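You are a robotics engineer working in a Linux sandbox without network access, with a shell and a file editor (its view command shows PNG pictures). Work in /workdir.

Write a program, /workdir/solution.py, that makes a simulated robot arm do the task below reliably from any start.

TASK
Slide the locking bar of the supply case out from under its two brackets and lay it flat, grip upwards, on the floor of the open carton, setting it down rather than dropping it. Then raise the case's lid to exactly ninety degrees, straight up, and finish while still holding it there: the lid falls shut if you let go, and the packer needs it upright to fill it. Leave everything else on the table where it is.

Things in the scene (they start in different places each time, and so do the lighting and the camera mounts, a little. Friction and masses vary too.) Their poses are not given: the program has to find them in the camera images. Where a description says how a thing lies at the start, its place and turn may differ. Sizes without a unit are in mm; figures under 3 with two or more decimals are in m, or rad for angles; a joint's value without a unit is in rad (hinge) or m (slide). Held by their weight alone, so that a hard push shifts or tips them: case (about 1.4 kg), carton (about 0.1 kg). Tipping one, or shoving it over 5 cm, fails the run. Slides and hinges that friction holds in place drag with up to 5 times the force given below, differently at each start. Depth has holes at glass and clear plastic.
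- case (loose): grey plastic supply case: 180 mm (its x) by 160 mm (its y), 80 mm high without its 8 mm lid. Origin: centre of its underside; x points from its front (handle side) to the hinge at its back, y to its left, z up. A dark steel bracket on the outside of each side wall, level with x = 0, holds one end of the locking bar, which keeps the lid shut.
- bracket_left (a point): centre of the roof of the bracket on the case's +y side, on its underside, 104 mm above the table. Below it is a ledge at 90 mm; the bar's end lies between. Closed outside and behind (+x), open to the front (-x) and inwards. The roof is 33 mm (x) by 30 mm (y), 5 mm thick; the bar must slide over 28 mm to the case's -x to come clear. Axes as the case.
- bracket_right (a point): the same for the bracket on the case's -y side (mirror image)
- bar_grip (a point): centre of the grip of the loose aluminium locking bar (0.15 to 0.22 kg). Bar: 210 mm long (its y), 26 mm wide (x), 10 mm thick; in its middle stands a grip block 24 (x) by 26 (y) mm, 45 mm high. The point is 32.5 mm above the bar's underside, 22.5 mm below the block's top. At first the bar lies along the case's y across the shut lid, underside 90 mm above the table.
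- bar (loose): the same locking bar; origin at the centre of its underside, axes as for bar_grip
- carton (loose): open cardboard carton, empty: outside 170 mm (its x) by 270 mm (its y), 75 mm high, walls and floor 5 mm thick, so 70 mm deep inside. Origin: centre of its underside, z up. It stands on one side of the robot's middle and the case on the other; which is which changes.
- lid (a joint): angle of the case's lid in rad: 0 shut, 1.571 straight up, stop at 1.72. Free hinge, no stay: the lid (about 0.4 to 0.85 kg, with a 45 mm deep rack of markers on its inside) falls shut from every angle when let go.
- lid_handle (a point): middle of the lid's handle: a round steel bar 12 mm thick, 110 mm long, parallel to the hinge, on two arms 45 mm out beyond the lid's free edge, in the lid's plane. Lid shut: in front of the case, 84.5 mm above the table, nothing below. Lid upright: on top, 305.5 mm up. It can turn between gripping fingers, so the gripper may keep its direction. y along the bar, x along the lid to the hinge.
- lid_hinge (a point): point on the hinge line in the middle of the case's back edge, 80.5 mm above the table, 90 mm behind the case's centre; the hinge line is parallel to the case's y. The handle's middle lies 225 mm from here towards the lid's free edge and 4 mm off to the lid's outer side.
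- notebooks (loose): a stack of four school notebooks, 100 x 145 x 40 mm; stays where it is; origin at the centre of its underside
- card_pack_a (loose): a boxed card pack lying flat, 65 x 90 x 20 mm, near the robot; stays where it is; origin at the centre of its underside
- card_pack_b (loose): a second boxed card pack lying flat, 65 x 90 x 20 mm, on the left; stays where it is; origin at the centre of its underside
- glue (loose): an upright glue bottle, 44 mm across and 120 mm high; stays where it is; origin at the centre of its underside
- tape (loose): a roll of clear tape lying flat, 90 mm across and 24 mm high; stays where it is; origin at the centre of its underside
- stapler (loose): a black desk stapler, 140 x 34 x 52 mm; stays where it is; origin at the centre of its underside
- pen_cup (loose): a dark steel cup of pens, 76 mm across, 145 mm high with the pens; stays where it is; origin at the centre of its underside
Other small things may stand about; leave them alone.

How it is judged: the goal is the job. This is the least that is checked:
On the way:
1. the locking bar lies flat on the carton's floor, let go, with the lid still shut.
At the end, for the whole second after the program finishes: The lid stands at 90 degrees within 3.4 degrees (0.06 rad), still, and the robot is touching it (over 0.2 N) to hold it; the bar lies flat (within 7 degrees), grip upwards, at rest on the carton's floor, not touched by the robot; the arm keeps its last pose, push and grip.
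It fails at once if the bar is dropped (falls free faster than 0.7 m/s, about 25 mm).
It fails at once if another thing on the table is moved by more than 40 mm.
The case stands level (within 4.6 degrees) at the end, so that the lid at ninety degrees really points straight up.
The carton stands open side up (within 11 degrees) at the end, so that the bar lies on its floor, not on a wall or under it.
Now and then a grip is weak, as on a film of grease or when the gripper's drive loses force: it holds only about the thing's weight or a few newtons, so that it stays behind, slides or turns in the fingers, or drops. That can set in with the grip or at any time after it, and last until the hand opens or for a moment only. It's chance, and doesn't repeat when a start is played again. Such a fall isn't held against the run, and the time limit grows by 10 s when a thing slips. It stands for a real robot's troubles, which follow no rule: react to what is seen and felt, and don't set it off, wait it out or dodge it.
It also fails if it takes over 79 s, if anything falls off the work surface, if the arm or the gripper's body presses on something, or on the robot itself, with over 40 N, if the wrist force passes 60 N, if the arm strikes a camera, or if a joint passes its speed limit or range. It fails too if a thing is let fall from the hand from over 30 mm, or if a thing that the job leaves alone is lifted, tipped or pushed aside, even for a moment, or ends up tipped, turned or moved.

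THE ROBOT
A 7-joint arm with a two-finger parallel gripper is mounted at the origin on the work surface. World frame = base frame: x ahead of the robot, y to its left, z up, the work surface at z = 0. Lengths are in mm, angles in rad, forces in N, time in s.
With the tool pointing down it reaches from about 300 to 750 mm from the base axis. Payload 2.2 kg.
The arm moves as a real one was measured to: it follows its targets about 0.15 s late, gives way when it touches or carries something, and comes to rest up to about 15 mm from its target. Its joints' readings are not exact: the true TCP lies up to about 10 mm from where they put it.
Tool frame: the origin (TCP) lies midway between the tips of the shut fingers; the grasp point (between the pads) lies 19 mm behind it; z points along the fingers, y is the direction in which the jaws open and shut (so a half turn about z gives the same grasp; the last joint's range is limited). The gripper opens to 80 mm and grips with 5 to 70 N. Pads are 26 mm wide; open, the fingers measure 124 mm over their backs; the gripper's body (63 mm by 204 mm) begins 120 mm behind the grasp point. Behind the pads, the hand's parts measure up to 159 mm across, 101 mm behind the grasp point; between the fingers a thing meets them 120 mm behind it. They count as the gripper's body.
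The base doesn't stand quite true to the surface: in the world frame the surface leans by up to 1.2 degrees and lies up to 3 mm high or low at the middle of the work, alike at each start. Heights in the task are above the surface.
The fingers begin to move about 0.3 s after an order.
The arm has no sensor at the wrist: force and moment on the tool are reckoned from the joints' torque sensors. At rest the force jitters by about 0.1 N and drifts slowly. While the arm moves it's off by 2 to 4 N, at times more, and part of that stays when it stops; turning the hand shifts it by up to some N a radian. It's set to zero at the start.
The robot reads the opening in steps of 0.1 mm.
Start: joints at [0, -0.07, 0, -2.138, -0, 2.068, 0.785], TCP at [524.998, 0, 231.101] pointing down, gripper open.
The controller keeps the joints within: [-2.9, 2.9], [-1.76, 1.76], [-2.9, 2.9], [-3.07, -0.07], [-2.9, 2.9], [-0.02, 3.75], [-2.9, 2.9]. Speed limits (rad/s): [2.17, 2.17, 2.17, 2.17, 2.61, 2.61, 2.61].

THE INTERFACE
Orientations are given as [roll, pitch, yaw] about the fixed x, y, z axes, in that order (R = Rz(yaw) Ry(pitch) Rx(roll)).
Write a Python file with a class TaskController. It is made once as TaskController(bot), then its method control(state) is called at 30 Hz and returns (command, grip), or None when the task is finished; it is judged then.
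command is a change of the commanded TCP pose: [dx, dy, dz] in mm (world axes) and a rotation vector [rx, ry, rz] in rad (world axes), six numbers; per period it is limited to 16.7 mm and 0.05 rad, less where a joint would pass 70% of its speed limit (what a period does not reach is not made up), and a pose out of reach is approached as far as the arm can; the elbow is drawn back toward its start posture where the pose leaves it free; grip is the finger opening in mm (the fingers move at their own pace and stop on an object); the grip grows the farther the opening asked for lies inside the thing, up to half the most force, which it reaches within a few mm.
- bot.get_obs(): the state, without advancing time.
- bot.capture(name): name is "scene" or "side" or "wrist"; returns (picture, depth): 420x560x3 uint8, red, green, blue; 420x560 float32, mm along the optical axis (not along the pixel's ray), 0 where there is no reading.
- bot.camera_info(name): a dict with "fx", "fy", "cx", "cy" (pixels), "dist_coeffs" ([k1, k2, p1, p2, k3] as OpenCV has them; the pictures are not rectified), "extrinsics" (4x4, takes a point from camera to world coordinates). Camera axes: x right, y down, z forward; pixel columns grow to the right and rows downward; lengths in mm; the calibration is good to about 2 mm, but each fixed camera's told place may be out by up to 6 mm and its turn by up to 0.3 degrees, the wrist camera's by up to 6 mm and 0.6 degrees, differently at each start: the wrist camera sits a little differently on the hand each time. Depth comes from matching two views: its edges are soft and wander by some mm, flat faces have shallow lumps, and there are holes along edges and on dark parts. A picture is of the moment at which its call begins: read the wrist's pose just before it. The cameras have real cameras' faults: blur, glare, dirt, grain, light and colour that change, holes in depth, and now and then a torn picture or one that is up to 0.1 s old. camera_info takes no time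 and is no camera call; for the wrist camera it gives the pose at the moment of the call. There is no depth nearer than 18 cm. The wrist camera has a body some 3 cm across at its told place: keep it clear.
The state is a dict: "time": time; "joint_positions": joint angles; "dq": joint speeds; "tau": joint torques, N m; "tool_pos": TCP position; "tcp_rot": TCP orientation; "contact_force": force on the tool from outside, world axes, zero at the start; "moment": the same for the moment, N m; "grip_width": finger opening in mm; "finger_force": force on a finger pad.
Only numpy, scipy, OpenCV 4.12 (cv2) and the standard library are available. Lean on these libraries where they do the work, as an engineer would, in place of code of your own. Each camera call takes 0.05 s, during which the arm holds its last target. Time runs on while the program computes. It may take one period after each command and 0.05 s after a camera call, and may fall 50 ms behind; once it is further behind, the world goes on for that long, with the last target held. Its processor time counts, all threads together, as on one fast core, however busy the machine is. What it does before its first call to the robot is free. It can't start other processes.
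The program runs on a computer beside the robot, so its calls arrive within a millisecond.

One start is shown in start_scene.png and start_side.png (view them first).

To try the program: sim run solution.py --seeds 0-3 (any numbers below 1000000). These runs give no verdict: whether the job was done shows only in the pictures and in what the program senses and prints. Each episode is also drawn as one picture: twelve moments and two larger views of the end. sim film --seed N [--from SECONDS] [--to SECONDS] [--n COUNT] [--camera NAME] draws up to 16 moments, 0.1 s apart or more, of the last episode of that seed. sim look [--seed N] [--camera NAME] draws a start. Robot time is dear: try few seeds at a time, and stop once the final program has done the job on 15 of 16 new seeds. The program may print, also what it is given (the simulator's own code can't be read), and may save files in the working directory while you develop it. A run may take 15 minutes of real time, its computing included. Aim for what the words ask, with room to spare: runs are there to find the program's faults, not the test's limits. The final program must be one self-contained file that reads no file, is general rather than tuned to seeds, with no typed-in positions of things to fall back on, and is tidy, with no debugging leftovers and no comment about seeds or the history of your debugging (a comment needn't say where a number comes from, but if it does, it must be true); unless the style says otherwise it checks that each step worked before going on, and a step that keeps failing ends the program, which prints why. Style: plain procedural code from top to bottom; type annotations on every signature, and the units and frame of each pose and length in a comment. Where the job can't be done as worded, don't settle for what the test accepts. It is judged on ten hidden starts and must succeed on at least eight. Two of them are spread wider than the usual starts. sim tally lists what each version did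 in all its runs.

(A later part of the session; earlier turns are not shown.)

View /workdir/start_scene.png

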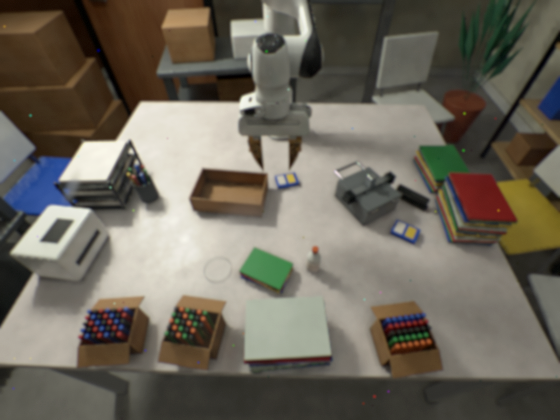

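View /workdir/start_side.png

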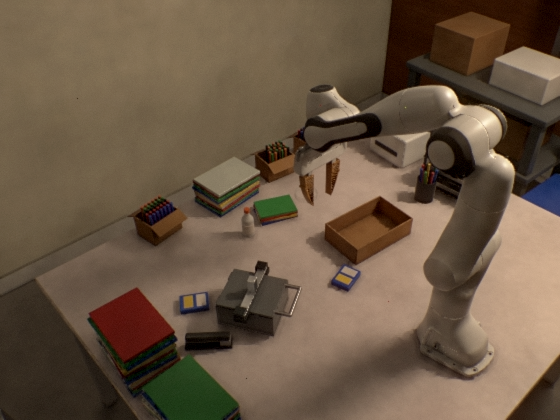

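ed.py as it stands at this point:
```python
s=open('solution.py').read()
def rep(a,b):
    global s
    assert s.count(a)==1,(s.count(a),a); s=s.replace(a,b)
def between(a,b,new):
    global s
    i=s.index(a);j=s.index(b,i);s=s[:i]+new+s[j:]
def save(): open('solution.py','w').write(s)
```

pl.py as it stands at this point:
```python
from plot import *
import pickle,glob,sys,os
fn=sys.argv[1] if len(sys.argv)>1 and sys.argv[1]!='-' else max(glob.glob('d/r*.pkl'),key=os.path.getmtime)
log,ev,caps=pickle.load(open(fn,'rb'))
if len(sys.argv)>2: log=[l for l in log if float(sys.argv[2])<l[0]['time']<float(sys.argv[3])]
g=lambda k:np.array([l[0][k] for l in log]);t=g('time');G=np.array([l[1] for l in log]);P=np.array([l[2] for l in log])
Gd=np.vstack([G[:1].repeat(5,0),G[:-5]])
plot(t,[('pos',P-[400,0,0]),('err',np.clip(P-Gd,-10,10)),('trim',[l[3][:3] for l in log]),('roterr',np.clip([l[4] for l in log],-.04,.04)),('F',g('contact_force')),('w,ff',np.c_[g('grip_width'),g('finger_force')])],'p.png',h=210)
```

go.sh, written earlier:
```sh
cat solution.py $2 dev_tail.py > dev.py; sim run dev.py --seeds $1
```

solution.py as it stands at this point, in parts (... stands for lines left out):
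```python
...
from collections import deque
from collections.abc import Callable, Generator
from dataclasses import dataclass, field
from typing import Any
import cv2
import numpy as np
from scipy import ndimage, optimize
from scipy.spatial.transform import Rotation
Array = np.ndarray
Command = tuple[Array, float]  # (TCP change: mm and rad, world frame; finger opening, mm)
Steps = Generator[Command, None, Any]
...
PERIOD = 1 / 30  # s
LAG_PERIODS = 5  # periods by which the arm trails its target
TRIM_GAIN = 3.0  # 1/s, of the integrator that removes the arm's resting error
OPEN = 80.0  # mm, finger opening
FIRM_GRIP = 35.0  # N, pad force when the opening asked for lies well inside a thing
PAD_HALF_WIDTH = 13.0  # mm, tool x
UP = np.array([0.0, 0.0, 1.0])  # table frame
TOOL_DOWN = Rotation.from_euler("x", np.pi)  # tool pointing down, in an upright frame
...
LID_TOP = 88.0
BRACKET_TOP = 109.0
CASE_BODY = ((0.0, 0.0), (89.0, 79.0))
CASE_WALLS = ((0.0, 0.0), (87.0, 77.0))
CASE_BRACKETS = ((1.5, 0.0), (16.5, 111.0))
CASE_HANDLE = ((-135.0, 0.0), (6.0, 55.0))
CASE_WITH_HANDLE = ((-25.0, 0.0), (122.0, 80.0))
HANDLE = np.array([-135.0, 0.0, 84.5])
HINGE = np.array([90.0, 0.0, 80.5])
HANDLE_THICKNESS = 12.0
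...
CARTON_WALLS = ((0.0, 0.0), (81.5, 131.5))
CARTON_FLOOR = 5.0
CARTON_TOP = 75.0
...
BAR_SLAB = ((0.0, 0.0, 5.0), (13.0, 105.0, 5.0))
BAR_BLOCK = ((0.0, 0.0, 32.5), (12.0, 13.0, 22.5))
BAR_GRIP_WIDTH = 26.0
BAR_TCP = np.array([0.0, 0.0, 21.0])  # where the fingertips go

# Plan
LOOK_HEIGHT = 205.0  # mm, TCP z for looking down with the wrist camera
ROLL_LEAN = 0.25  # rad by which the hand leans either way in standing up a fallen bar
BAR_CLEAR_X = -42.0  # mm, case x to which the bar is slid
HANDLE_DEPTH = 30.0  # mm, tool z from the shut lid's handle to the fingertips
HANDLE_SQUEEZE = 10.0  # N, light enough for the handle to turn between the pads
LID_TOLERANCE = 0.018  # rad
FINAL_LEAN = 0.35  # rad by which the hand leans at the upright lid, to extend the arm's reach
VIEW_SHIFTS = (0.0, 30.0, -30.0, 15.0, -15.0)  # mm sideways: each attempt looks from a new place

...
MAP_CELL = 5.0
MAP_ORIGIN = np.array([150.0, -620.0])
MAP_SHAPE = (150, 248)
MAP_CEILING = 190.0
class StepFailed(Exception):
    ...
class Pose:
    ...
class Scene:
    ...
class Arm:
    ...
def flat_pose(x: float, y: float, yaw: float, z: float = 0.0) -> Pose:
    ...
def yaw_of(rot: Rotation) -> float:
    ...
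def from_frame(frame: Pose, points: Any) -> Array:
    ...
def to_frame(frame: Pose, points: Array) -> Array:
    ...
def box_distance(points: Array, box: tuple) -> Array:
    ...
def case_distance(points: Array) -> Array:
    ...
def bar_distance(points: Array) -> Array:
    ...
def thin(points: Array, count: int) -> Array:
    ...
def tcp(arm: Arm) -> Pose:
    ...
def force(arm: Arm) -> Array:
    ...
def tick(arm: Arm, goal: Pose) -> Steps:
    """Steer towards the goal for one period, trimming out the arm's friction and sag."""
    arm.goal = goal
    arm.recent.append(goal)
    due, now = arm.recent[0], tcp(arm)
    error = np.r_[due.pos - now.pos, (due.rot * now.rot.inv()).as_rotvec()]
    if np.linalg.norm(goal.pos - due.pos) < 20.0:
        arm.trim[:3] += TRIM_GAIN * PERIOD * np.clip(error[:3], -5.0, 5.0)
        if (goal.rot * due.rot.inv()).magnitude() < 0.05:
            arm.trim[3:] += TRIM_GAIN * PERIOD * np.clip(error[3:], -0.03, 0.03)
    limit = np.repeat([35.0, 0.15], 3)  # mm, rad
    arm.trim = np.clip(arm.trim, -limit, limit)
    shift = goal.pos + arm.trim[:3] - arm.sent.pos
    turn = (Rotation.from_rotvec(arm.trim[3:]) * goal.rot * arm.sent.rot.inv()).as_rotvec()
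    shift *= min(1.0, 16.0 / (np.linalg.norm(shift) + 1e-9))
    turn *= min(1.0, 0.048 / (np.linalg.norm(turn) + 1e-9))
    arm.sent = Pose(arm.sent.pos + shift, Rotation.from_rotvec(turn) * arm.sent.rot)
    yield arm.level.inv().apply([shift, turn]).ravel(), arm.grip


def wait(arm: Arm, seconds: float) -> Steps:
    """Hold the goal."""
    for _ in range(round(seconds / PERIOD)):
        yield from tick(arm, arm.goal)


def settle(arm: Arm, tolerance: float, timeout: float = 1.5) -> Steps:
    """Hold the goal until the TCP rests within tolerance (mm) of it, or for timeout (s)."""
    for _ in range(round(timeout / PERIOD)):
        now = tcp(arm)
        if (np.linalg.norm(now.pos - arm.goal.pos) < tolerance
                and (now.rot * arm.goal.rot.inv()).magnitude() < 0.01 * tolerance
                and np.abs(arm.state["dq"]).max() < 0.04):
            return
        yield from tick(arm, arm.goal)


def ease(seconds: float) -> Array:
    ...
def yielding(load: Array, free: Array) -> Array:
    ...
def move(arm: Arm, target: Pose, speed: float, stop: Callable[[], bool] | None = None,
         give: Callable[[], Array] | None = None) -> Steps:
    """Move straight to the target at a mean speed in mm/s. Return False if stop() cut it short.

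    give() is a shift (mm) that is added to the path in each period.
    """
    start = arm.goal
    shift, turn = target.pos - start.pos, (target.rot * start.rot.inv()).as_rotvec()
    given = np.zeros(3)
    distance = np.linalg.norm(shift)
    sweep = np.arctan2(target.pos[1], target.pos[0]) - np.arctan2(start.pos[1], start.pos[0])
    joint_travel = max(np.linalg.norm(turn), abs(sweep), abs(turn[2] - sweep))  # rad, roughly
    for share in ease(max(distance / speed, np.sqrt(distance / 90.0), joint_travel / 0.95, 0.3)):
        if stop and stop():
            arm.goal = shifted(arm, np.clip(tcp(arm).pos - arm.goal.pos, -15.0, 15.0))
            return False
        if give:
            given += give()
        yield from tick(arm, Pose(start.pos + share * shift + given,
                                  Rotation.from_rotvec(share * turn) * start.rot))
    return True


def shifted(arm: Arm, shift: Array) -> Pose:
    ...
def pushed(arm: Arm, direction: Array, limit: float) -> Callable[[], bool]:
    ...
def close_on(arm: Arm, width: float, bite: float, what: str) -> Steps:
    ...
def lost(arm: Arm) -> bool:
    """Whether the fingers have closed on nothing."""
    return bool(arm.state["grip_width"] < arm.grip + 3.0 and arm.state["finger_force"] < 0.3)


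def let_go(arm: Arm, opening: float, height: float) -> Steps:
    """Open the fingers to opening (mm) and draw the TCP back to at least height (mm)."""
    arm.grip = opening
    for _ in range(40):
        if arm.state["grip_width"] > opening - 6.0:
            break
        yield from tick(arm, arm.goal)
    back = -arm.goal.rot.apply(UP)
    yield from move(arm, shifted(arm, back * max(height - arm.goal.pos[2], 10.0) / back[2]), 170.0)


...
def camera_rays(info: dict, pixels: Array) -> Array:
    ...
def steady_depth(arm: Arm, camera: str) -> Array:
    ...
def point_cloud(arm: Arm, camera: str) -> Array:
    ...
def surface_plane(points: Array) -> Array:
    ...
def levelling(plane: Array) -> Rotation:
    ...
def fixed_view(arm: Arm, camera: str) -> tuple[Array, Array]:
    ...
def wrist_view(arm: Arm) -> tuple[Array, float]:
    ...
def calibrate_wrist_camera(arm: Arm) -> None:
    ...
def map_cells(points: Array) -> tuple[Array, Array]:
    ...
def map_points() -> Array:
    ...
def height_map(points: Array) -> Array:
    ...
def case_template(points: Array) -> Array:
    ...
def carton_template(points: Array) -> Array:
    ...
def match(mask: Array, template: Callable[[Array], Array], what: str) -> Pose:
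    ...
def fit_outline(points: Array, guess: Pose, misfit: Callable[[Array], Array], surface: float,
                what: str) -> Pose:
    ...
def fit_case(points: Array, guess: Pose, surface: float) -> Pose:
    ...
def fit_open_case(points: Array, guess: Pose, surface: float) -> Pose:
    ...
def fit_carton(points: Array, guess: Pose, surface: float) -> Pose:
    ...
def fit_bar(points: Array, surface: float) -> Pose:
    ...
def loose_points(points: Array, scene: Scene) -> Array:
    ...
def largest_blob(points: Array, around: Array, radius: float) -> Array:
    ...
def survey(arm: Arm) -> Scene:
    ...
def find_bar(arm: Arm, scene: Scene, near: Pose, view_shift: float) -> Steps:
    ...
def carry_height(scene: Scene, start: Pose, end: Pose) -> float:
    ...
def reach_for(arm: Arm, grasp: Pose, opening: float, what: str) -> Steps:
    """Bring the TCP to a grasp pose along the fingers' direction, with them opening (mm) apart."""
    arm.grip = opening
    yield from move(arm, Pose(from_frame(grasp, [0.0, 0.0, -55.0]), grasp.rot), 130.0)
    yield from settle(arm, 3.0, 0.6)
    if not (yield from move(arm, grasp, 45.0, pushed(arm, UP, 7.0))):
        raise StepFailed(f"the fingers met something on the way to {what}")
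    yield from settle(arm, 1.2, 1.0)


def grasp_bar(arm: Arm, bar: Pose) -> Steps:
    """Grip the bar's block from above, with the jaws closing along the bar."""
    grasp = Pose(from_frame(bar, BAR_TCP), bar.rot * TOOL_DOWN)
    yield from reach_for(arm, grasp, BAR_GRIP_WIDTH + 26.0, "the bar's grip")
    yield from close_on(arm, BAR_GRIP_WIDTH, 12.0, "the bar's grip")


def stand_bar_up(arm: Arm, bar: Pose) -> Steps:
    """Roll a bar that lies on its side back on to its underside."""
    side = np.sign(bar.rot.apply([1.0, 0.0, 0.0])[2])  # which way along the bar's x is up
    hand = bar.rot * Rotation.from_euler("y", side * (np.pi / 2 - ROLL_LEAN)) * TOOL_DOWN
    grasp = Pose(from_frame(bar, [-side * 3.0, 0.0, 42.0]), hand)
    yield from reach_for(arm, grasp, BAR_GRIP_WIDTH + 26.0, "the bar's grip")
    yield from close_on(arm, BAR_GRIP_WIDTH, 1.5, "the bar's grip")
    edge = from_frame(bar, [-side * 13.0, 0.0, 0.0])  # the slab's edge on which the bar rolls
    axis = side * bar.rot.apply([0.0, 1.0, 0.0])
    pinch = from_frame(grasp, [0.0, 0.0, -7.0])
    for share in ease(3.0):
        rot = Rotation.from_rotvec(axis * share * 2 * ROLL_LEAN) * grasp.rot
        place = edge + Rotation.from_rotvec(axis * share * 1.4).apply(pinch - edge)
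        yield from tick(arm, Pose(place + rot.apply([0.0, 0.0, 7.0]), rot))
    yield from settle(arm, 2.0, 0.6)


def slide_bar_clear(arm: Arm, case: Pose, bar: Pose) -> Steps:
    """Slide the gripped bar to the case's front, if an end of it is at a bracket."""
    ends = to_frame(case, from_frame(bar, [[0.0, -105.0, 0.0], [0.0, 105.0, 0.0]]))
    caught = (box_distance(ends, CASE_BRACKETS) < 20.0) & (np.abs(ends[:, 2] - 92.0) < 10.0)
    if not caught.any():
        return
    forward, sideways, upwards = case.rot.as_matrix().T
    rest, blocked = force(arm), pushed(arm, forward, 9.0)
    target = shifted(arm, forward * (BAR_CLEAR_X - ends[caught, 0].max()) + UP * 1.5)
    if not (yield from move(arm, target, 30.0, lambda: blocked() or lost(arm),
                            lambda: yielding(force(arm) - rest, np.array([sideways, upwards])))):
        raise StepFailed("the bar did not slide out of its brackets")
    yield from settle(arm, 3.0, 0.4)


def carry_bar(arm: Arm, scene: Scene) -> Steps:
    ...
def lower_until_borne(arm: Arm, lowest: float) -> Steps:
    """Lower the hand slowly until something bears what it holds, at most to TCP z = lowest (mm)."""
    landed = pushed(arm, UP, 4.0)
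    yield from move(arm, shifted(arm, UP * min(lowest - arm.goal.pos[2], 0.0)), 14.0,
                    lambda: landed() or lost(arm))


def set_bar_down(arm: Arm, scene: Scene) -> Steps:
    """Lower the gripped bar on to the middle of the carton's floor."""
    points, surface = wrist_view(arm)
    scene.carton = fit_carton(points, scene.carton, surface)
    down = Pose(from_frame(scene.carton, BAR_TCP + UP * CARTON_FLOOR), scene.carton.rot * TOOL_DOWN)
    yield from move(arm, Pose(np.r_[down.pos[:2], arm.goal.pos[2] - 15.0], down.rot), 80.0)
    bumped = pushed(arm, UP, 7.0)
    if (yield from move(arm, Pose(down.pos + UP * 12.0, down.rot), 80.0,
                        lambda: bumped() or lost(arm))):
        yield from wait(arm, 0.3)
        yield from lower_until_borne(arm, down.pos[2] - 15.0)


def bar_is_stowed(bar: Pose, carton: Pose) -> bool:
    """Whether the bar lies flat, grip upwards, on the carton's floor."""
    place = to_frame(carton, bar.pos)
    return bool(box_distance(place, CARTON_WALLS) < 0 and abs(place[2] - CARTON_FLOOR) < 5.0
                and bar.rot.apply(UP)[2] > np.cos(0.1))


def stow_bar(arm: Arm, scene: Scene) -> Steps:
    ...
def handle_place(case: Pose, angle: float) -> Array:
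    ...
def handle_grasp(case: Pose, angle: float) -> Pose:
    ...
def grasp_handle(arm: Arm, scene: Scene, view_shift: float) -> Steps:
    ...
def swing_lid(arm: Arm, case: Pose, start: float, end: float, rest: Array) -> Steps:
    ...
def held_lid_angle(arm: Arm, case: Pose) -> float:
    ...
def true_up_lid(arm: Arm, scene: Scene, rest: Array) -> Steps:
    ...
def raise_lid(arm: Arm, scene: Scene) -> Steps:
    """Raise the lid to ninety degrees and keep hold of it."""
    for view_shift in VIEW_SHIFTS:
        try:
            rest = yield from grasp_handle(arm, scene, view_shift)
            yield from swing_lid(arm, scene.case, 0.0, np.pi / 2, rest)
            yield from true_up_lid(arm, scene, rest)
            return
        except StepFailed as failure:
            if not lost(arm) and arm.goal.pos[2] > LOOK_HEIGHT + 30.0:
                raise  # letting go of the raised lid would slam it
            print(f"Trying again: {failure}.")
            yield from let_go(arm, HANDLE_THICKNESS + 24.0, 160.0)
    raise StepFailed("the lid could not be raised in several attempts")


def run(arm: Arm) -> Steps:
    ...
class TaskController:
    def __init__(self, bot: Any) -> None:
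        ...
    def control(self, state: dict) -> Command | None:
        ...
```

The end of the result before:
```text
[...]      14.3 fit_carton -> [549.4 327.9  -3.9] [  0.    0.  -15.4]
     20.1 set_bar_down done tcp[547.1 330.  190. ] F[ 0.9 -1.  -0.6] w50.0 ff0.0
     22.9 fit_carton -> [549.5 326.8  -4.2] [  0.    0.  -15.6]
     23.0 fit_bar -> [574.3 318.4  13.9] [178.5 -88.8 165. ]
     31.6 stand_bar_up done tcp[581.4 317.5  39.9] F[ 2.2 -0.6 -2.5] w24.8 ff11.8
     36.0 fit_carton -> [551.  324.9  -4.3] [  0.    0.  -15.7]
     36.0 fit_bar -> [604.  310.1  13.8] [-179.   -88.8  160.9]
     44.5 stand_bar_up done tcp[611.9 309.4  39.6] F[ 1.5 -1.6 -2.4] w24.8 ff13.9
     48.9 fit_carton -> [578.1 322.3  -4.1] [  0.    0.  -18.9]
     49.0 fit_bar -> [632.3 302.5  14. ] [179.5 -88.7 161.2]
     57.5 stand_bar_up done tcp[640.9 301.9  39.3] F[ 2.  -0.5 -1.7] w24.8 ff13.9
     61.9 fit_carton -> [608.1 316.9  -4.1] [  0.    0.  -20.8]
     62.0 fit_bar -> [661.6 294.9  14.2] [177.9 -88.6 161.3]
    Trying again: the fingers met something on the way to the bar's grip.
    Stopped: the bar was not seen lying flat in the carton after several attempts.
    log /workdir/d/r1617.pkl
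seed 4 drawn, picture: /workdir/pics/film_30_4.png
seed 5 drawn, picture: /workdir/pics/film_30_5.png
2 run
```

```bash
cd /workdir; python3 - <<'E'
from ed import *
between("def stand_bar_up(","def slide_bar_clear(",'''def stand_bar_up(arm: Arm, bar: Pose) -> Steps:
    """Roll a bar that lies on its side so far that, let go, it settles on its underside."""
    side = np.sign(bar.rot.apply([1.0, 0.0, 0.0])[2])  # which way along the bar's x is up
    # The hand leans towards the block at first and the other way at last; the arm's reach
    # decides how the roll is shared between the two.
    radius = np.linalg.norm(bar.pos[:2])  # mm
    outwards = bar.rot.apply(UP)[:2] @ bar.pos[:2] / radius
    lean = BAR_ROLL / 2 + outwards * np.interp(radius, [450.0, 700.0], [0.2, -0.35])
    grasp = Pose(from_frame(bar, [-side * 2.0, 0.0, 32.0]),
                 bar.rot * Rotation.from_euler("y", side * (np.pi / 2 - lean)) * TOOL_DOWN)
    yield from reach_for(arm, grasp, BAR_GRIP_WIDTH + 26.0, "the bar's grip")
    yield from close_on(arm, BAR_GRIP_WIDTH, 12.0, "the bar's grip")
    roll = Rotation.from_rotvec(side * BAR_ROLL * bar.rot.apply([0.0, 1.0, 0.0]))
    edge = from_frame(bar, [-side * 13.0, 0.0, 0.0])  # mm, the slab's edge on which it rolls
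    rolled = Pose(edge + roll.apply(grasp.pos - edge) + UP * 10.0, roll * grasp.rot)
    yield from move(arm, shifted(arm, UP * 20.0), 50.0)
    if not (yield from move(arm, rolled, 50.0, lambda: lost(arm))):
        raise StepFailed("the bar slipped while being rolled")
    yield from wait(arm, 0.3)
    yield from lower_until_borne(arm, rolled.pos[2] - 16.0)


''')
rep("ROLL_LEAN = 0.25  # rad by which the hand leans either way in standing up a fallen bar","BAR_ROLL = 1.1  # rad by which a bar on its side is rolled to stand it up")
rep("    joint_travel = max(np.linalg.norm(turn), abs(sweep), abs(turn[2] - sweep))  # rad, roughly","    joint_travel = max(2.2 * np.linalg.norm(turn[:2]), abs(sweep), abs(turn[2] - sweep))  # rad, roughly")
save()
E
sh go.sh 4-5 x3.py
```

```text
seed 4: ran (71.78 s, 0.7 s of it while the program computed)
  peaks (forces smoothed over 0.04 s; joint_speed as a share of its limit): {'wrist_N': 5.48, 'joint_speed': 0.7}
  printed:
      0.7 survey -> [467.5 307.5   0. ] [0. 0. 2.][ 627.5 -262.5    0. ] [  0.   0. -10.][0.4 4.  0. ]
      4.3 fit_case -> [471.4 303.7  -8.3] [0. 0. 2.]
      4.4 fit_bar -> [470.3 305.9  82.3] [-0. -0.  2.]
      8.9 grasp_bar done tcp[471.6 306.4 102.6] F[ 2.2  0.9 -1.3] w24.2 ff35.0
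     10.6 slide_bar_clear done tcp[428.2 303.  105.6] F[ 0.2  0.9 -1.4] w24.2 ff35.0
     10.6 carry_height -> 134.0000
     16.6 carry_bar done tcp[ 625.6 -261.9  146.7] F[ 1.1  1.2 -2.1] w24.2 ff35.0
     16.8 fit_carton -> [ 630.7 -269.3   -5.6] [  0.    0.  -10.7]
     23.9 set_bar_down done tcp[ 633.3 -299.   212.6] F[ 0.2  0.9 -0.1] w50.0 ff0.0
     26.6 fit_carton -> [ 632.5 -270.7   -6.3] [ 0.   0.  -9.9]
     26.7 fit_bar -> [ 676.3 -305.3   12. ] [-177.   -88.6 -176.2]
    Trying again: the fingers closed to 14.0 mm, not on the bar's grip.
     38.4 fit_carton -> [ 630.6 -281.    -5.4] [ 0.  0. -9.]
     38.5 fit_bar -> [ 675.3 -304.9   12.9] [ 179.9  -88.5 -177. ]
    Trying again: the fingers closed to 14.0 mm, not on the bar's grip.
     50.4 fit_carton -> [ 630.2 -280.7   -5.8] [ 0.   0.  -8.8]
     50.4 fit_bar -> [ 675.  -301.7   12.6] [ 179.7  -88.4 -178.1]
    Trying again: the fingers closed to 14.0 mm, not on the bar's grip.
     62.3 fit_carton -> [ 630.  -281.    -5.6] [ 0.   0.  -8.9]
     62.4 fit_bar -> [ 675.  -300.2   12.6] [ 179.3  -88.8 -178.8]
    Trying again: the fingers closed to 14.0 mm, not on the bar's grip.
    Stopped: the bar was not seen lying flat in the carton after several attempts.
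    log /workdir/d/r4729.pkl
seed 5: ran (40.23 s, 0.55 s of it while the program computed)
  peaks (forces smoothed over 0.04 s; joint_speed as a share of its limit): {'wrist_N': 6.31, 'joint_speed': 0.86}
  printed:
      0.7 survey -> [ 602.5 -227.5    0. ] [ 0.  0. 14.][542.5 327.5   0. ] [  0.   0. -14.][-1.3  6.3  0. ]
      3.6 fit_case -> [ 598.7 -238.7   -3.4] [ 0.   0.  13.2]
      3.7 fit_bar -> [ 598.1 -238.8   86.6] [ 0.  -0.4 13. ]
      7.3 grasp_bar done tcp[ 598.6 -239.   107.3] F[ 0.4 -0.7  0.5] w24.1 ff35.0
      8.7 slide_bar_clear done tcp[ 554.9 -248.   108.2] F[ 1.  -0.4 -2. ] w23.9 ff35.0
      8.7 carry_height -> 134.0000
     14.2 carry_bar done tcp[545.3 325.7 150.9] F[ 1.1 -1.  -2.8] w23.9 ff35.0
     14.3 fit_carton -> [549.4 327.9  -3.9] [  0.    0.  -15.4]
     21.4 set_bar_down done tcp[550.4 329.5 192.9] F[ 2.7 -0.2  0.1] w50.0 ff0.0
     24.3 fit_carton -> [549.6 327.2  -4. ] [  0.    0.  -15.6]
     24.4 fit_bar -> [575.2 318.3  14.1] [178.3 -88.6 163.6]
     34.1 stand_bar_up done tcp[563.1 317.2  30.1] F[ 4.1  0.1 -1.2] w24.1 ff34.6
     38.8 fit_carton -> [550.6 324.9  -4.5] [  0.    0.  -15.7]
     38.8 fit_bar -> [581.1 314.9   0.6] [ -0.   -0.2 -20.4]
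    log /workdir/d/r4727.pkl
seed 4 drawn, picture: /workdir/pics/film_32_4.png
seed 5 drawn, picture: /workdir/pics/film_32_5.png
2 run
```

```bash
cd /workdir; python3 - <<'E'
from ed import *
rep("np.repeat([35.0, 0.15], 3)","np.repeat([90.0, 0.35], 3)")
rep("np.clip(error[:3], -5.0, 5.0)","np.clip(error[:3], -8.0, 8.0)")
rep("[0.2, -0.35]","[0.15, -0.2]");rep("BAR_ROLL = 1.1 ","BAR_ROLL = 1.05 ")
rep('''    yield from settle(arm, 3.0, 0.6)
    if not''','''    yield from settle(arm, 3.0, 0.6)
    if off_goal(arm) > 8.0:
        yield from settle(arm, 6.0, 2.0)
    if off_goal(arm) > 8.0:
        raise StepFailed(f"the arm does not reach {what}")
    if not''')
rep('''def settle(''','''def off_goal(arm: Arm) -> float:
    """Distance of the TCP from its goal, mm."""
    return float(np.linalg.norm(tcp(arm).pos - arm.goal.pos))


def settle(''')
between("        now = tcp(arm)\n        if (np.linalg","                and np.abs(arm.state","""        if (off_goal(arm) < tolerance
                and (tcp(arm).rot * arm.goal.rot.inv()).magnitude() < 0.01 * tolerance
""")
save()
E
cat > flt.sh <<'E'
grep -v -e carry_ -e survey -e grasp_ -e slide_ -e drawn
E
sh go.sh 100-107 x0.py | sh flt.sh
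```

```text
seed 100: ran (38.06 s, 0.64 s of it while the program computed)
  peaks (forces smoothed over 0.04 s; joint_speed as a share of its limit): {'wrist_N': 7.92, 'joint_speed': 0.38}
  printed:
      3.6 fit_case -> [595.4 220.3  -1.5] [  0.    0.  -30.5]
      3.7 fit_bar -> [594.7 223.4  88.1] [  0.   -0.1 -30.5]
     13.7 fit_carton -> [ 596.8 -180.6   -2.1] [ 0.   0.  12.2]
     16.8 set_bar_down done tcp[ 594.8 -179.4   22. ] F[-3.8  3.6 14.3] w24.1 ff35.0
     20.6 fit_carton -> [ 594.7 -181.3   -2.1] [ 0.   0.  12.1]
     20.7 fit_bar -> [ 593.  -181.8    2.8] [ 0.  -0.2 11.8]
     24.5 fit_case -> [594.6 220.7  -2. ] [  0.    0.  -29.7]
     35.0 swing_lid done tcp[686.  167.4 283. ] F[-0.7  0.9  0. ] w9.7 ff10.0
     35.5 fit_open_case -> [598.  221.3   1.3] [  0.    0.  -29.9]
     35.5 held_lid_angle -> 1.5744
    Done: the bar is in the carton and the lid stands at 90.2 deg.
     36.5 held_lid_angle -> 1.5746
     36.7 seen_lid_angle -> 1.5710
    ff 9.970341324806213
    log /workdir/d/r7040.pkl
seed 101: ran (39.34 s, 0.62 s of it while the program computed)
  peaks (forces smoothed over 0.04 s; joint_speed as a share of its limit): {'wrist_N': 6.73, 'joint_speed': 0.58}
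  printed:
      3.3 fit_case -> [ 550.6 -133.1   -2. ] [ 0.   0.  27.1]
      3.5 fit_bar -> [ 548.  -133.3   87.5] [ 0.1 -0.  27.1]
     14.5 fit_carton -> [575.  249.6  -1. ] [ 0.   0.  -4.4]
     17.7 set_bar_down done tcp[573.6 248.   24.2] F[-4.5 -0.1  7.5] w24.1 ff35.0
     20.9 fit_carton -> [573.8 250.7  -0.8] [ 0.   0.  -4.6]
     21.0 fit_bar -> [573.9 246.7   4. ] [-0.   0.2 -4.1]
     25.9 fit_case -> [ 547.8 -133.8   -2.1] [ 0.   0.  27.7]
     36.3 swing_lid done tcp[639.2 -84.9 284.4] F[-2.9 -1.3 -2.7] w9.7 ff10.3
     36.9 fit_open_case -> [ 548.9 -129.2   -0.7] [ 0.   0.  26.8]
     36.9 held_lid_angle -> 1.5645
    Done: the bar is in the carton and the lid stands at 89.6 deg.
     37.9 held_lid_angle -> 1.5634
     38.0 seen_lid_angle -> 1.5797
    ff 10.68236444145441
    log /workdir/d/r7042.pkl
seed 102: ran (40.13 s, 0.64 s of it while the program computed)
  peaks (forces smoothed over 0.04 s; joint_speed as a share of its limit): {'wrist_N': 6.33, 'joint_speed': 0.31}
  printed:
      4.3 fit_case -> [488.6 277.7  -7.5] [ 0.   0.  -3.8]
      4.4 fit_bar -> [486.7 276.4  82.4] [ 0.  -0.3 -3.7]
     16.7 fit_carton -> [ 626.3 -310.3   -6.2] [0.  0.  1.7]
     19.8 set_bar_down done tcp[ 624.5 -309.4   19.9] F[-1.8  0.9  4.9] w24.2 ff35.0
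     23.3 fit_carton -> [ 625.2 -309.6   -6.6] [0.  0.  1.6]
     23.4 fit_bar -> [ 620.2 -310.7   -1.8] [0.  0.  1.6]
     27.5 fit_case -> [488.3 278.2  -7.8] [ 0.   0.  -3.2]
     37.1 swing_lid done tcp[591.8 272.5 279. ] F[-1.4 -1.8 -0.2] w9.7 ff9.7
     37.6 fit_open_case -> [491.9 279.4  -4.4] [ 0.   0.  -2.5]
     37.6 held_lid_angle -> 1.5648
    Done: the bar is in the carton and the lid stands at 89.7 deg.
     38.6 held_lid_angle -> 1.5649
     38.8 seen_lid_angle -> 1.5807
    ff 9.89586554467678
    log /workdir/d/r7045.pkl
seed 103: ran (43.45 s, 0.7 s of it while the program computed)
  peaks (forces smoothed over 0.04 s; joint_speed as a share of its limit): {'wrist_N': 5.29, 'joint_speed': 0.58}
  printed:
      4.5 fit_case -> [ 487.9 -355.1   -4.4] [ 0.   0.  10.5]
      4.5 fit_bar -> [ 486.1 -356.4   85.5] [ 0.  -0.2 10.3]
     17.9 fit_carton -> [531.  290.6  -4.7] [0.  0.  4.4]
     21.3 set_bar_down done tcp[530.4 289.2  20.9] F[-2.7 -2.3  9.8] w24.2 ff35.0
     24.5 fit_carton -> [530.3 290.6  -4.7] [0.  0.  4.4]
     24.6 fit_bar -> [531.  287.6   0.2] [-0.   0.3  4.4]
     29.6 fit_case -> [ 486.6 -356.2   -4.3] [ 0.   0.  11.2]
     40.4 swing_lid done tcp[ 588.2 -334.4  281.3] F[-2.7  4.2 -1.7] w9.7 ff10.0
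     40.9 fit_open_case -> [ 488.2 -352.5   -3.5] [ 0.   0.  10.3]
     40.9 held_lid_angle -> 1.5729
    Done: the bar is in the carton and the lid stands at 90.1 deg.
     41.9 held_lid_angle -> 1.5727
     42.1 seen_lid_angle -> 1.5744
    ff 10.23844487965107
    log /workdir/d/r7044.pkl
seed 104: ran (35.96 s, 0.64 s of it while the program computed)
  peaks (forces smoothed over 0.04 s; joint_speed as a share of its limit): {'wrist_N': 6.6, 'joint_speed': 0.27}
  printed:
      2.6 fit_case -> [552.7 163.8  -1.2] [ 0.   0.  -6.3]
      2.8 fit_bar -> [551.8 162.1  88.6] [-0.  -0.2 -6.1]
     13.4 fit_carton -> [ 636.8 -241.1   -1.8] [ 0.   0.  -3.4]
     16.5 set_bar_down done tcp[ 634.7 -240.3   24. ] F[-4.8  1.3 12.1] w24.1 ff35.0
     20.1 fit_carton -> [ 635.6 -240.6   -1.6] [ 0.   0.  -3.5]
     20.2 fit_bar -> [ 631.2 -241.3    3.2] [-0.1  0.  -3.5]
     23.4 fit_case -> [551.3 164.3  -1.6] [ 0.   0.  -5.5]
     32.9 swing_lid done tcp[653.9 152.5 285.1] F[-2.8  1.1 -0.5] w9.7 ff9.9
     33.5 fit_open_case -> [553.3 167.2   1.8] [ 0.   0.  -5.8]
     33.5 held_lid_angle -> 1.5714
    Done: the bar is in the carton and the lid stands at 90.0 deg.
     34.5 held_lid_angle -> 1.5714
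     34.6 seen_lid_angle -> 1.5776
    ff 9.957282990217209
    log /workdir/d/r12436.pkl
seed 105: ran (35.21 s, 0.46 s of it while the program computed)
  peaks (forces smoothed over 0.04 s; joint_speed as a share of its limit): {'wrist_N': 10.3, 'joint_speed': 0.42}
  printed:
      2.8 fit_case -> [559.6 222.7  -1. ] [0.  0.  8.9]
      2.9 fit_bar -> [558.  222.2  88.8] [0. 0. 9.]
     13.7 fit_carton -> [ 483.6 -127.6   -1.5] [0.  0.  0.9]
     16.9 set_bar_down done tcp[ 481.1 -126.5   23.6] F[-5.3  2.4 21. ] w23.9 ff35.0
     20.1 fit_carton -> [ 483.4 -126.7   -1.3] [0.  0.  1.2]
     20.1 fit_bar -> [ 479.2 -128.2    3.8] [-0.   0.5  1.1]
     22.5 fit_case -> [558.8 223.4  -1.2] [0.  0.  9.3]
     32.2 swing_lid done tcp[663.6 239.6 283. ] F[-5.5 -2.8 -2.3] w9.7 ff9.5
     32.8 fit_open_case -> [563.  227.1   2.3] [0.  0.  8.9]
     32.8 held_lid_angle -> 1.5656
    Done: the bar is in the carton and the lid stands at 89.7 deg.
     33.8 held_lid_angle -> 1.5656
     33.9 seen_lid_angle -> 1.5759
    ff 9.602107107639313
    log /workdir/d/r12761.pkl
seed 106: ran (38.69 s, 0.51 s of it while the program computed)
  peaks (forces smoothed over 0.04 s; joint_speed as a share of its limit): {'wrist_N': 7.83, 'joint_speed': 0.57}
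  printed:
      2.8 fit_case -> [ 550.2 -240.7   -2.7] [0.  0.  3.2]
      2.9 fit_bar -> [ 547.9 -241.2   87.3] [ 0.  -0.1  3.5]
     14.8 fit_carton -> [528.3 245.8  -1.1] [  0.    0.  -10.7]
     17.9 set_bar_down done tcp[526.8 244.1  24.1] F[-4.3 -3.5 17.2] w23.9 ff35.0
     21.1 fit_carton -> [526.8 245.7  -1.3] [  0.    0.  -10.7]
     21.2 fit_bar -> [527.2 241.6   3.7] [ -0.   -0.2 -10.9]
     25.9 fit_case -> [ 548.4 -240.5   -3. ] [0. 0. 4.]
     35.7 swing_lid done tcp[ 651.3 -233.8  281.3] F[-4.   0.2 -0.5] w9.7 ff10.1
     36.2 fit_open_case -> [ 549.6 -237.5   -1.3] [0.  0.  3.1]
     36.2 held_lid_angle -> 1.5713
    Done: the bar is in the carton and the lid stands at 90.0 deg.
     37.2 held_lid_angle -> 1.5714
     37.4 seen_lid_angle -> 1.5850
    ff 10.140837170183659
    log /workdir/d/r12810.pkl
seed 107: ran (39.78 s, 0.53 s of it while the program computed)
  peaks (forces smoothed over 0.04 s; joint_speed as a share of its limit): {'wrist_N': 6.28, 'joint_speed': 0.26}
  printed:
      4.2 fit_case -> [499.6 288.1  -5.7] [0.  0.  4.4]
      4.3 fit_bar -> [499.  287.2  84.4] [-0.   0.   4.4]
     16.2 fit_carton -> [ 636.  -246.6   -5.8] [ 0.   0.  15.4]
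     19.3 set_bar_down done tcp[ 634.1 -245.4   19.7] F[-1.5  2.3 12.8] w24.2 ff35.0
     22.8 fit_carton -> [ 634.1 -246.4   -6. ] [ 0.   0.  15.4]
     22.9 fit_bar -> [ 631.6 -247.4   -1.1] [-0.   0.2 15.4]
     27.0 fit_case -> [498.9 289.6  -6. ] [0.  0.  5.2]
     36.8 swing_lid done tcp[602.3 298.9 280.4] F[ 1.7  1.  -1. ] w9.7 ff9.8
     37.3 fit_open_case -> [501.1 290.4  -2.8] [0.  0.  5.7]
     37.3 held_lid_angle -> 1.5708
    Done: the bar is in the carton and the lid stands at 90.0 deg.
     38.3 held_lid_angle -> 1.5707
     38.5 seen_lid_angle -> 1.5761
    ff 9.925277642905712
    log /workdir/d/r12962.pkl
8 run
```

```bash
cd /workdir; ls -t pics | head -8; python3 pl.py d/r12761.pkl 4 20; cp $(ls -t pics/film_*_105.png | head -1) f.png
```

View /workdir/f.png

View /workdir/p.png

```text
film_40_107.png
film_40_106.png
film_40_105.png
film_40_104.png
film_40_103.png
film_40_102.png
film_40_101.png
film_40_100.png
```

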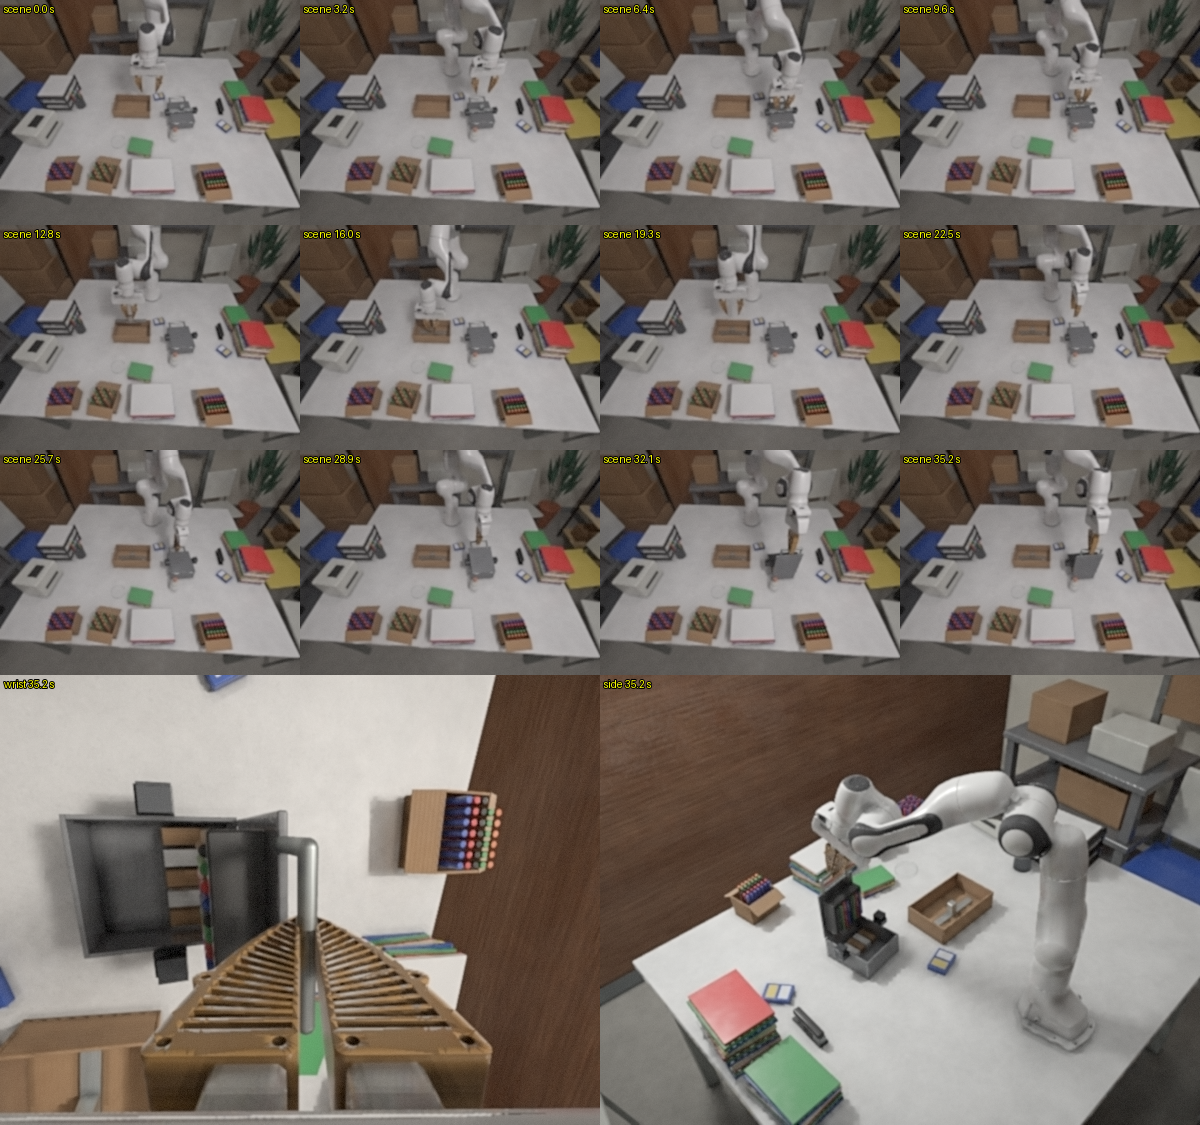

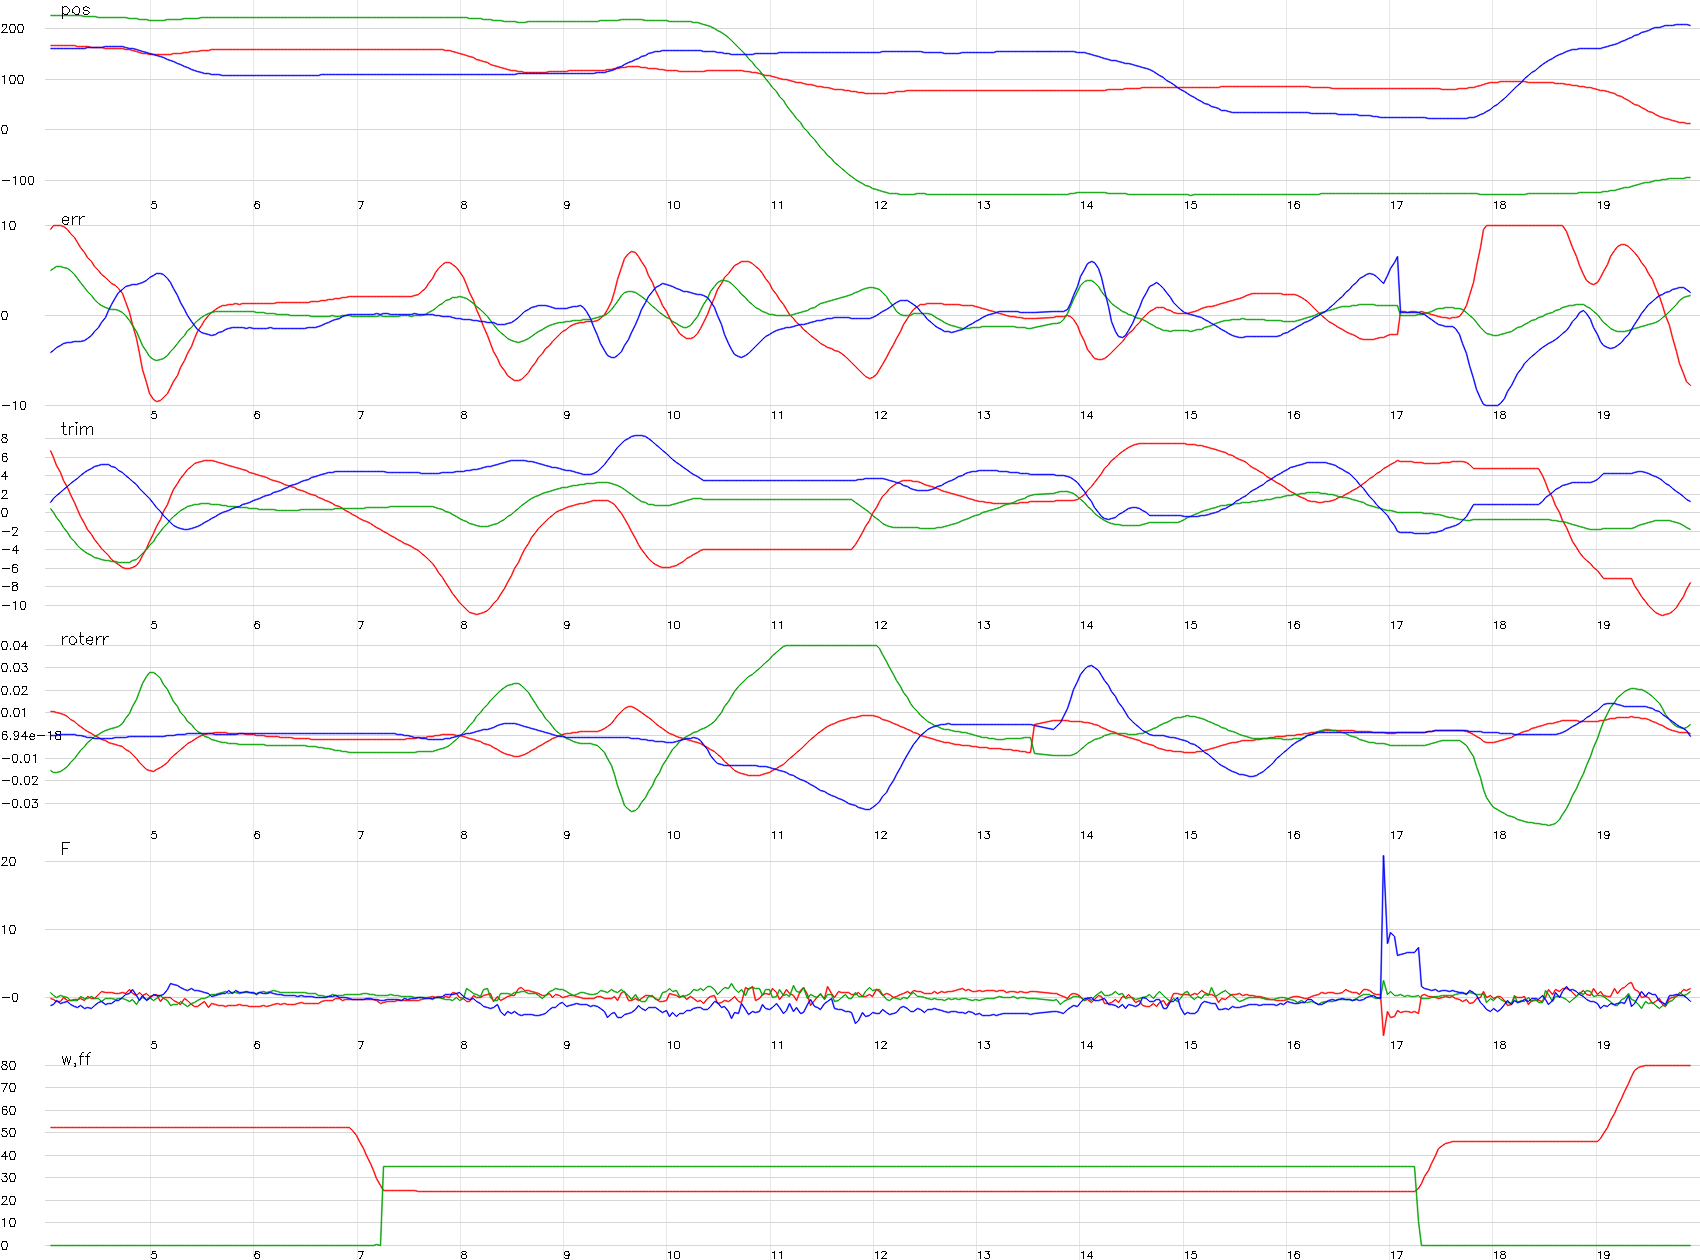

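```bash
cd /workdir; python3 - <<'E'
from ed import *
between("    landed = pushed(arm, UP, 4.0)","def set_bar_down(",'''    landed = pushed(arm, UP, 4.0)
    while arm.goal.pos[2] > lowest and not landed() and not lost(arm):
        yield from tick(arm, shifted(arm, -UP * LANDING_SPEED * PERIOD))
    arm.goal = Pose(tcp(arm).pos, arm.goal.rot)


''')
between("    if (yield from move(arm, Pose(down.pos + UP * 12.0","def bar_is_stowed",'''    yield from move(arm, Pose(down.pos + UP * 12.0, down.rot), 80.0, lambda: bumped() or lost(arm))
    yield from wait(arm, 0.3)
    yield from lower_until_borne(arm, down.pos[2] - 15.0)


''')
rep("BAR_CLEAR_X = -42.0","LANDING_SPEED = 11.0  # mm/s\nBAR_CLEAR_X = -46.0")
rep("arm.grip + 3.0","arm.grip + 1.5")
rep("max(height - arm.goal.pos[2], 10.0)","max(height - arm.goal.pos[2], 40.0)")
rep('draw the TCP back to at least height (mm).','draw them clear, to TCP z = height (mm) or more.')
rep('''HANDLE_THICKNESS + 24.0, 160.0)
''','''HANDLE_THICKNESS + 24.0, 160.0)
            yield from wait(arm, 0.8)  # a lid that slipped has to fall shut first
''')
save()
E
cat x0.py > x4.py; cat >> x4.py <<'E'
_n=[0]
def swing_lid(arm,case,a,b,rest,f=swing_lid):
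    _n[0]+=1
    if _n[0]==1:
        # injected slip: hand runs off the handle with a slack grip
        k=0;K=45 if case.pos[1]>0 else 75
        for c,g in f(arm,case,a,b,rest):
            k+=1
            if K<k<K+18: g=11.9 if case.pos[1]>0 else 30.
            yield c,g
    elif _n[0]==2: yield from f(arm,case,a,b-.1,rest)
    else: yield from f(arm,case,a,b,rest)
E
sh go.sh 8-9 x4.py | sh flt.sh
```

```text
seed 8: ran (30.87 s, 0.52 s of it while the program computed)
  peaks (forces smoothed over 0.04 s; joint_speed as a share of its limit): {'wrist_N': 3.51, 'joint_speed': 0.36}
  printed:
      3.5 fit_case -> [529.6 177.9  -2.4] [0.  0.  1.4]
      3.7 fit_bar -> [528.1 176.6  87.5] [ 0.1 -0.   1.1]
     15.1 fit_carton -> [ 578.3 -199.1   -2.8] [ 0.   0.  -5.2]
     18.4 set_bar_down done tcp[ 577.  -197.9   22.6] F[-1.1  2.5  4.8] w24.1 ff35.0
     22.1 fit_carton -> [ 576.9 -198.9   -2.9] [ 0.  0. -5.]
     22.2 fit_bar -> [ 573.4 -200.3    1.9] [-0.1  0.1 -5.9]
     24.9 fit_case -> [528.5 178.8  -2.6] [0.  0.  1.8]
    Traceback (most recent call last):
      File "/workdir/dev.py", line 885, in control
        try: r=super().control(st)
               ~~~~~~~~~~~~~~~^^^^
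      File "/workdir/dev.py", line 828, in control
        return next(self.steps, None)
      File "/workdir/dev.py", line 816, in run
        yield from raise_lid(arm, scene)
      File "/workdir/dev.py", line 838, in raise_lid
        yield from f(arm,scene)
      File "/workdir/dev.py", line 799, in raise_lid
        yield from swing_lid(arm, scene.case, 0.0, np.pi / 2, rest)
      File "/workdir/dev.py", line 871, in g
        r=yield from f(*a,**k);A=_A[0];_note(f"{n} done tcp{tcp(A).pos} F{force(A)} w{A.state['grip_width']:.1f} ff{A.state['finger_force']:.1f}");return r
          ^^^^^^^^^^^^^^^^^^^^
      File "/workdir/dev.py", line 843, in swing_lid
        _n[0]+=1
    TypeError: can only concatenate str (not "int") to str
    log /workdir/d/r23247.pkl
seed 9: ran (30.88 s, 0.47 s of it while the program computed)
  peaks (forces smoothed over 0.04 s; joint_speed as a share of its limit): {'wrist_N': 4.34, 'joint_speed': 0.54}
  printed:
      2.7 fit_case -> [ 585.9 -233.4   -2. ] [  0.    0.  -11.5]
      2.8 fit_bar -> [ 584.2 -234.    88.1] [  0.   -0.1 -11.6]
     13.7 fit_carton -> [643.3 219.4  -3.3] [ 0.   0.  12.8]
     17.4 set_bar_down done tcp[642.9 219.4  22. ] F[-1.7 -1.5  2. ] w24.1 ff35.0
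     21.0 fit_carton -> [641.9 218.7  -3. ] [ 0.   0.  12.8]
     21.1 fit_bar -> [640.9 218.1   1.9] [ 0.  -0.1 12.4]
     25.1 fit_case -> [ 584.7 -232.3   -1.8] [  0.    0.  -11.1]
    Traceback (most recent call last):
      File "/workdir/dev.py", line 885, in control
        try: r=super().control(st)
               ~~~~~~~~~~~~~~~^^^^
      File "/workdir/dev.py", line 828, in control
        return next(self.steps, None)
      File "/workdir/dev.py", line 816, in run
        yield from raise_lid(arm, scene)
      File "/workdir/dev.py", line 838, in raise_lid
        yield from f(arm,scene)
      File "/workdir/dev.py", line 799, in raise_lid
        yield from swing_lid(arm, scene.case, 0.0, np.pi / 2, rest)
      File "/workdir/dev.py", line 871, in g
        r=yield from f(*a,**k);A=_A[0];_note(f"{n} done tcp{tcp(A).pos} F{force(A)} w{A.state['grip_width']:.1f} ff{A.state['finger_force']:.1f}");return r
          ^^^^^^^^^^^^^^^^^^^^
      File "/workdir/dev.py", line 843, in swing_lid
        _n[0]+=1
    TypeError: can only concatenate str (not "int") to str
    log /workdir/d/r23248.pkl
2 run
```

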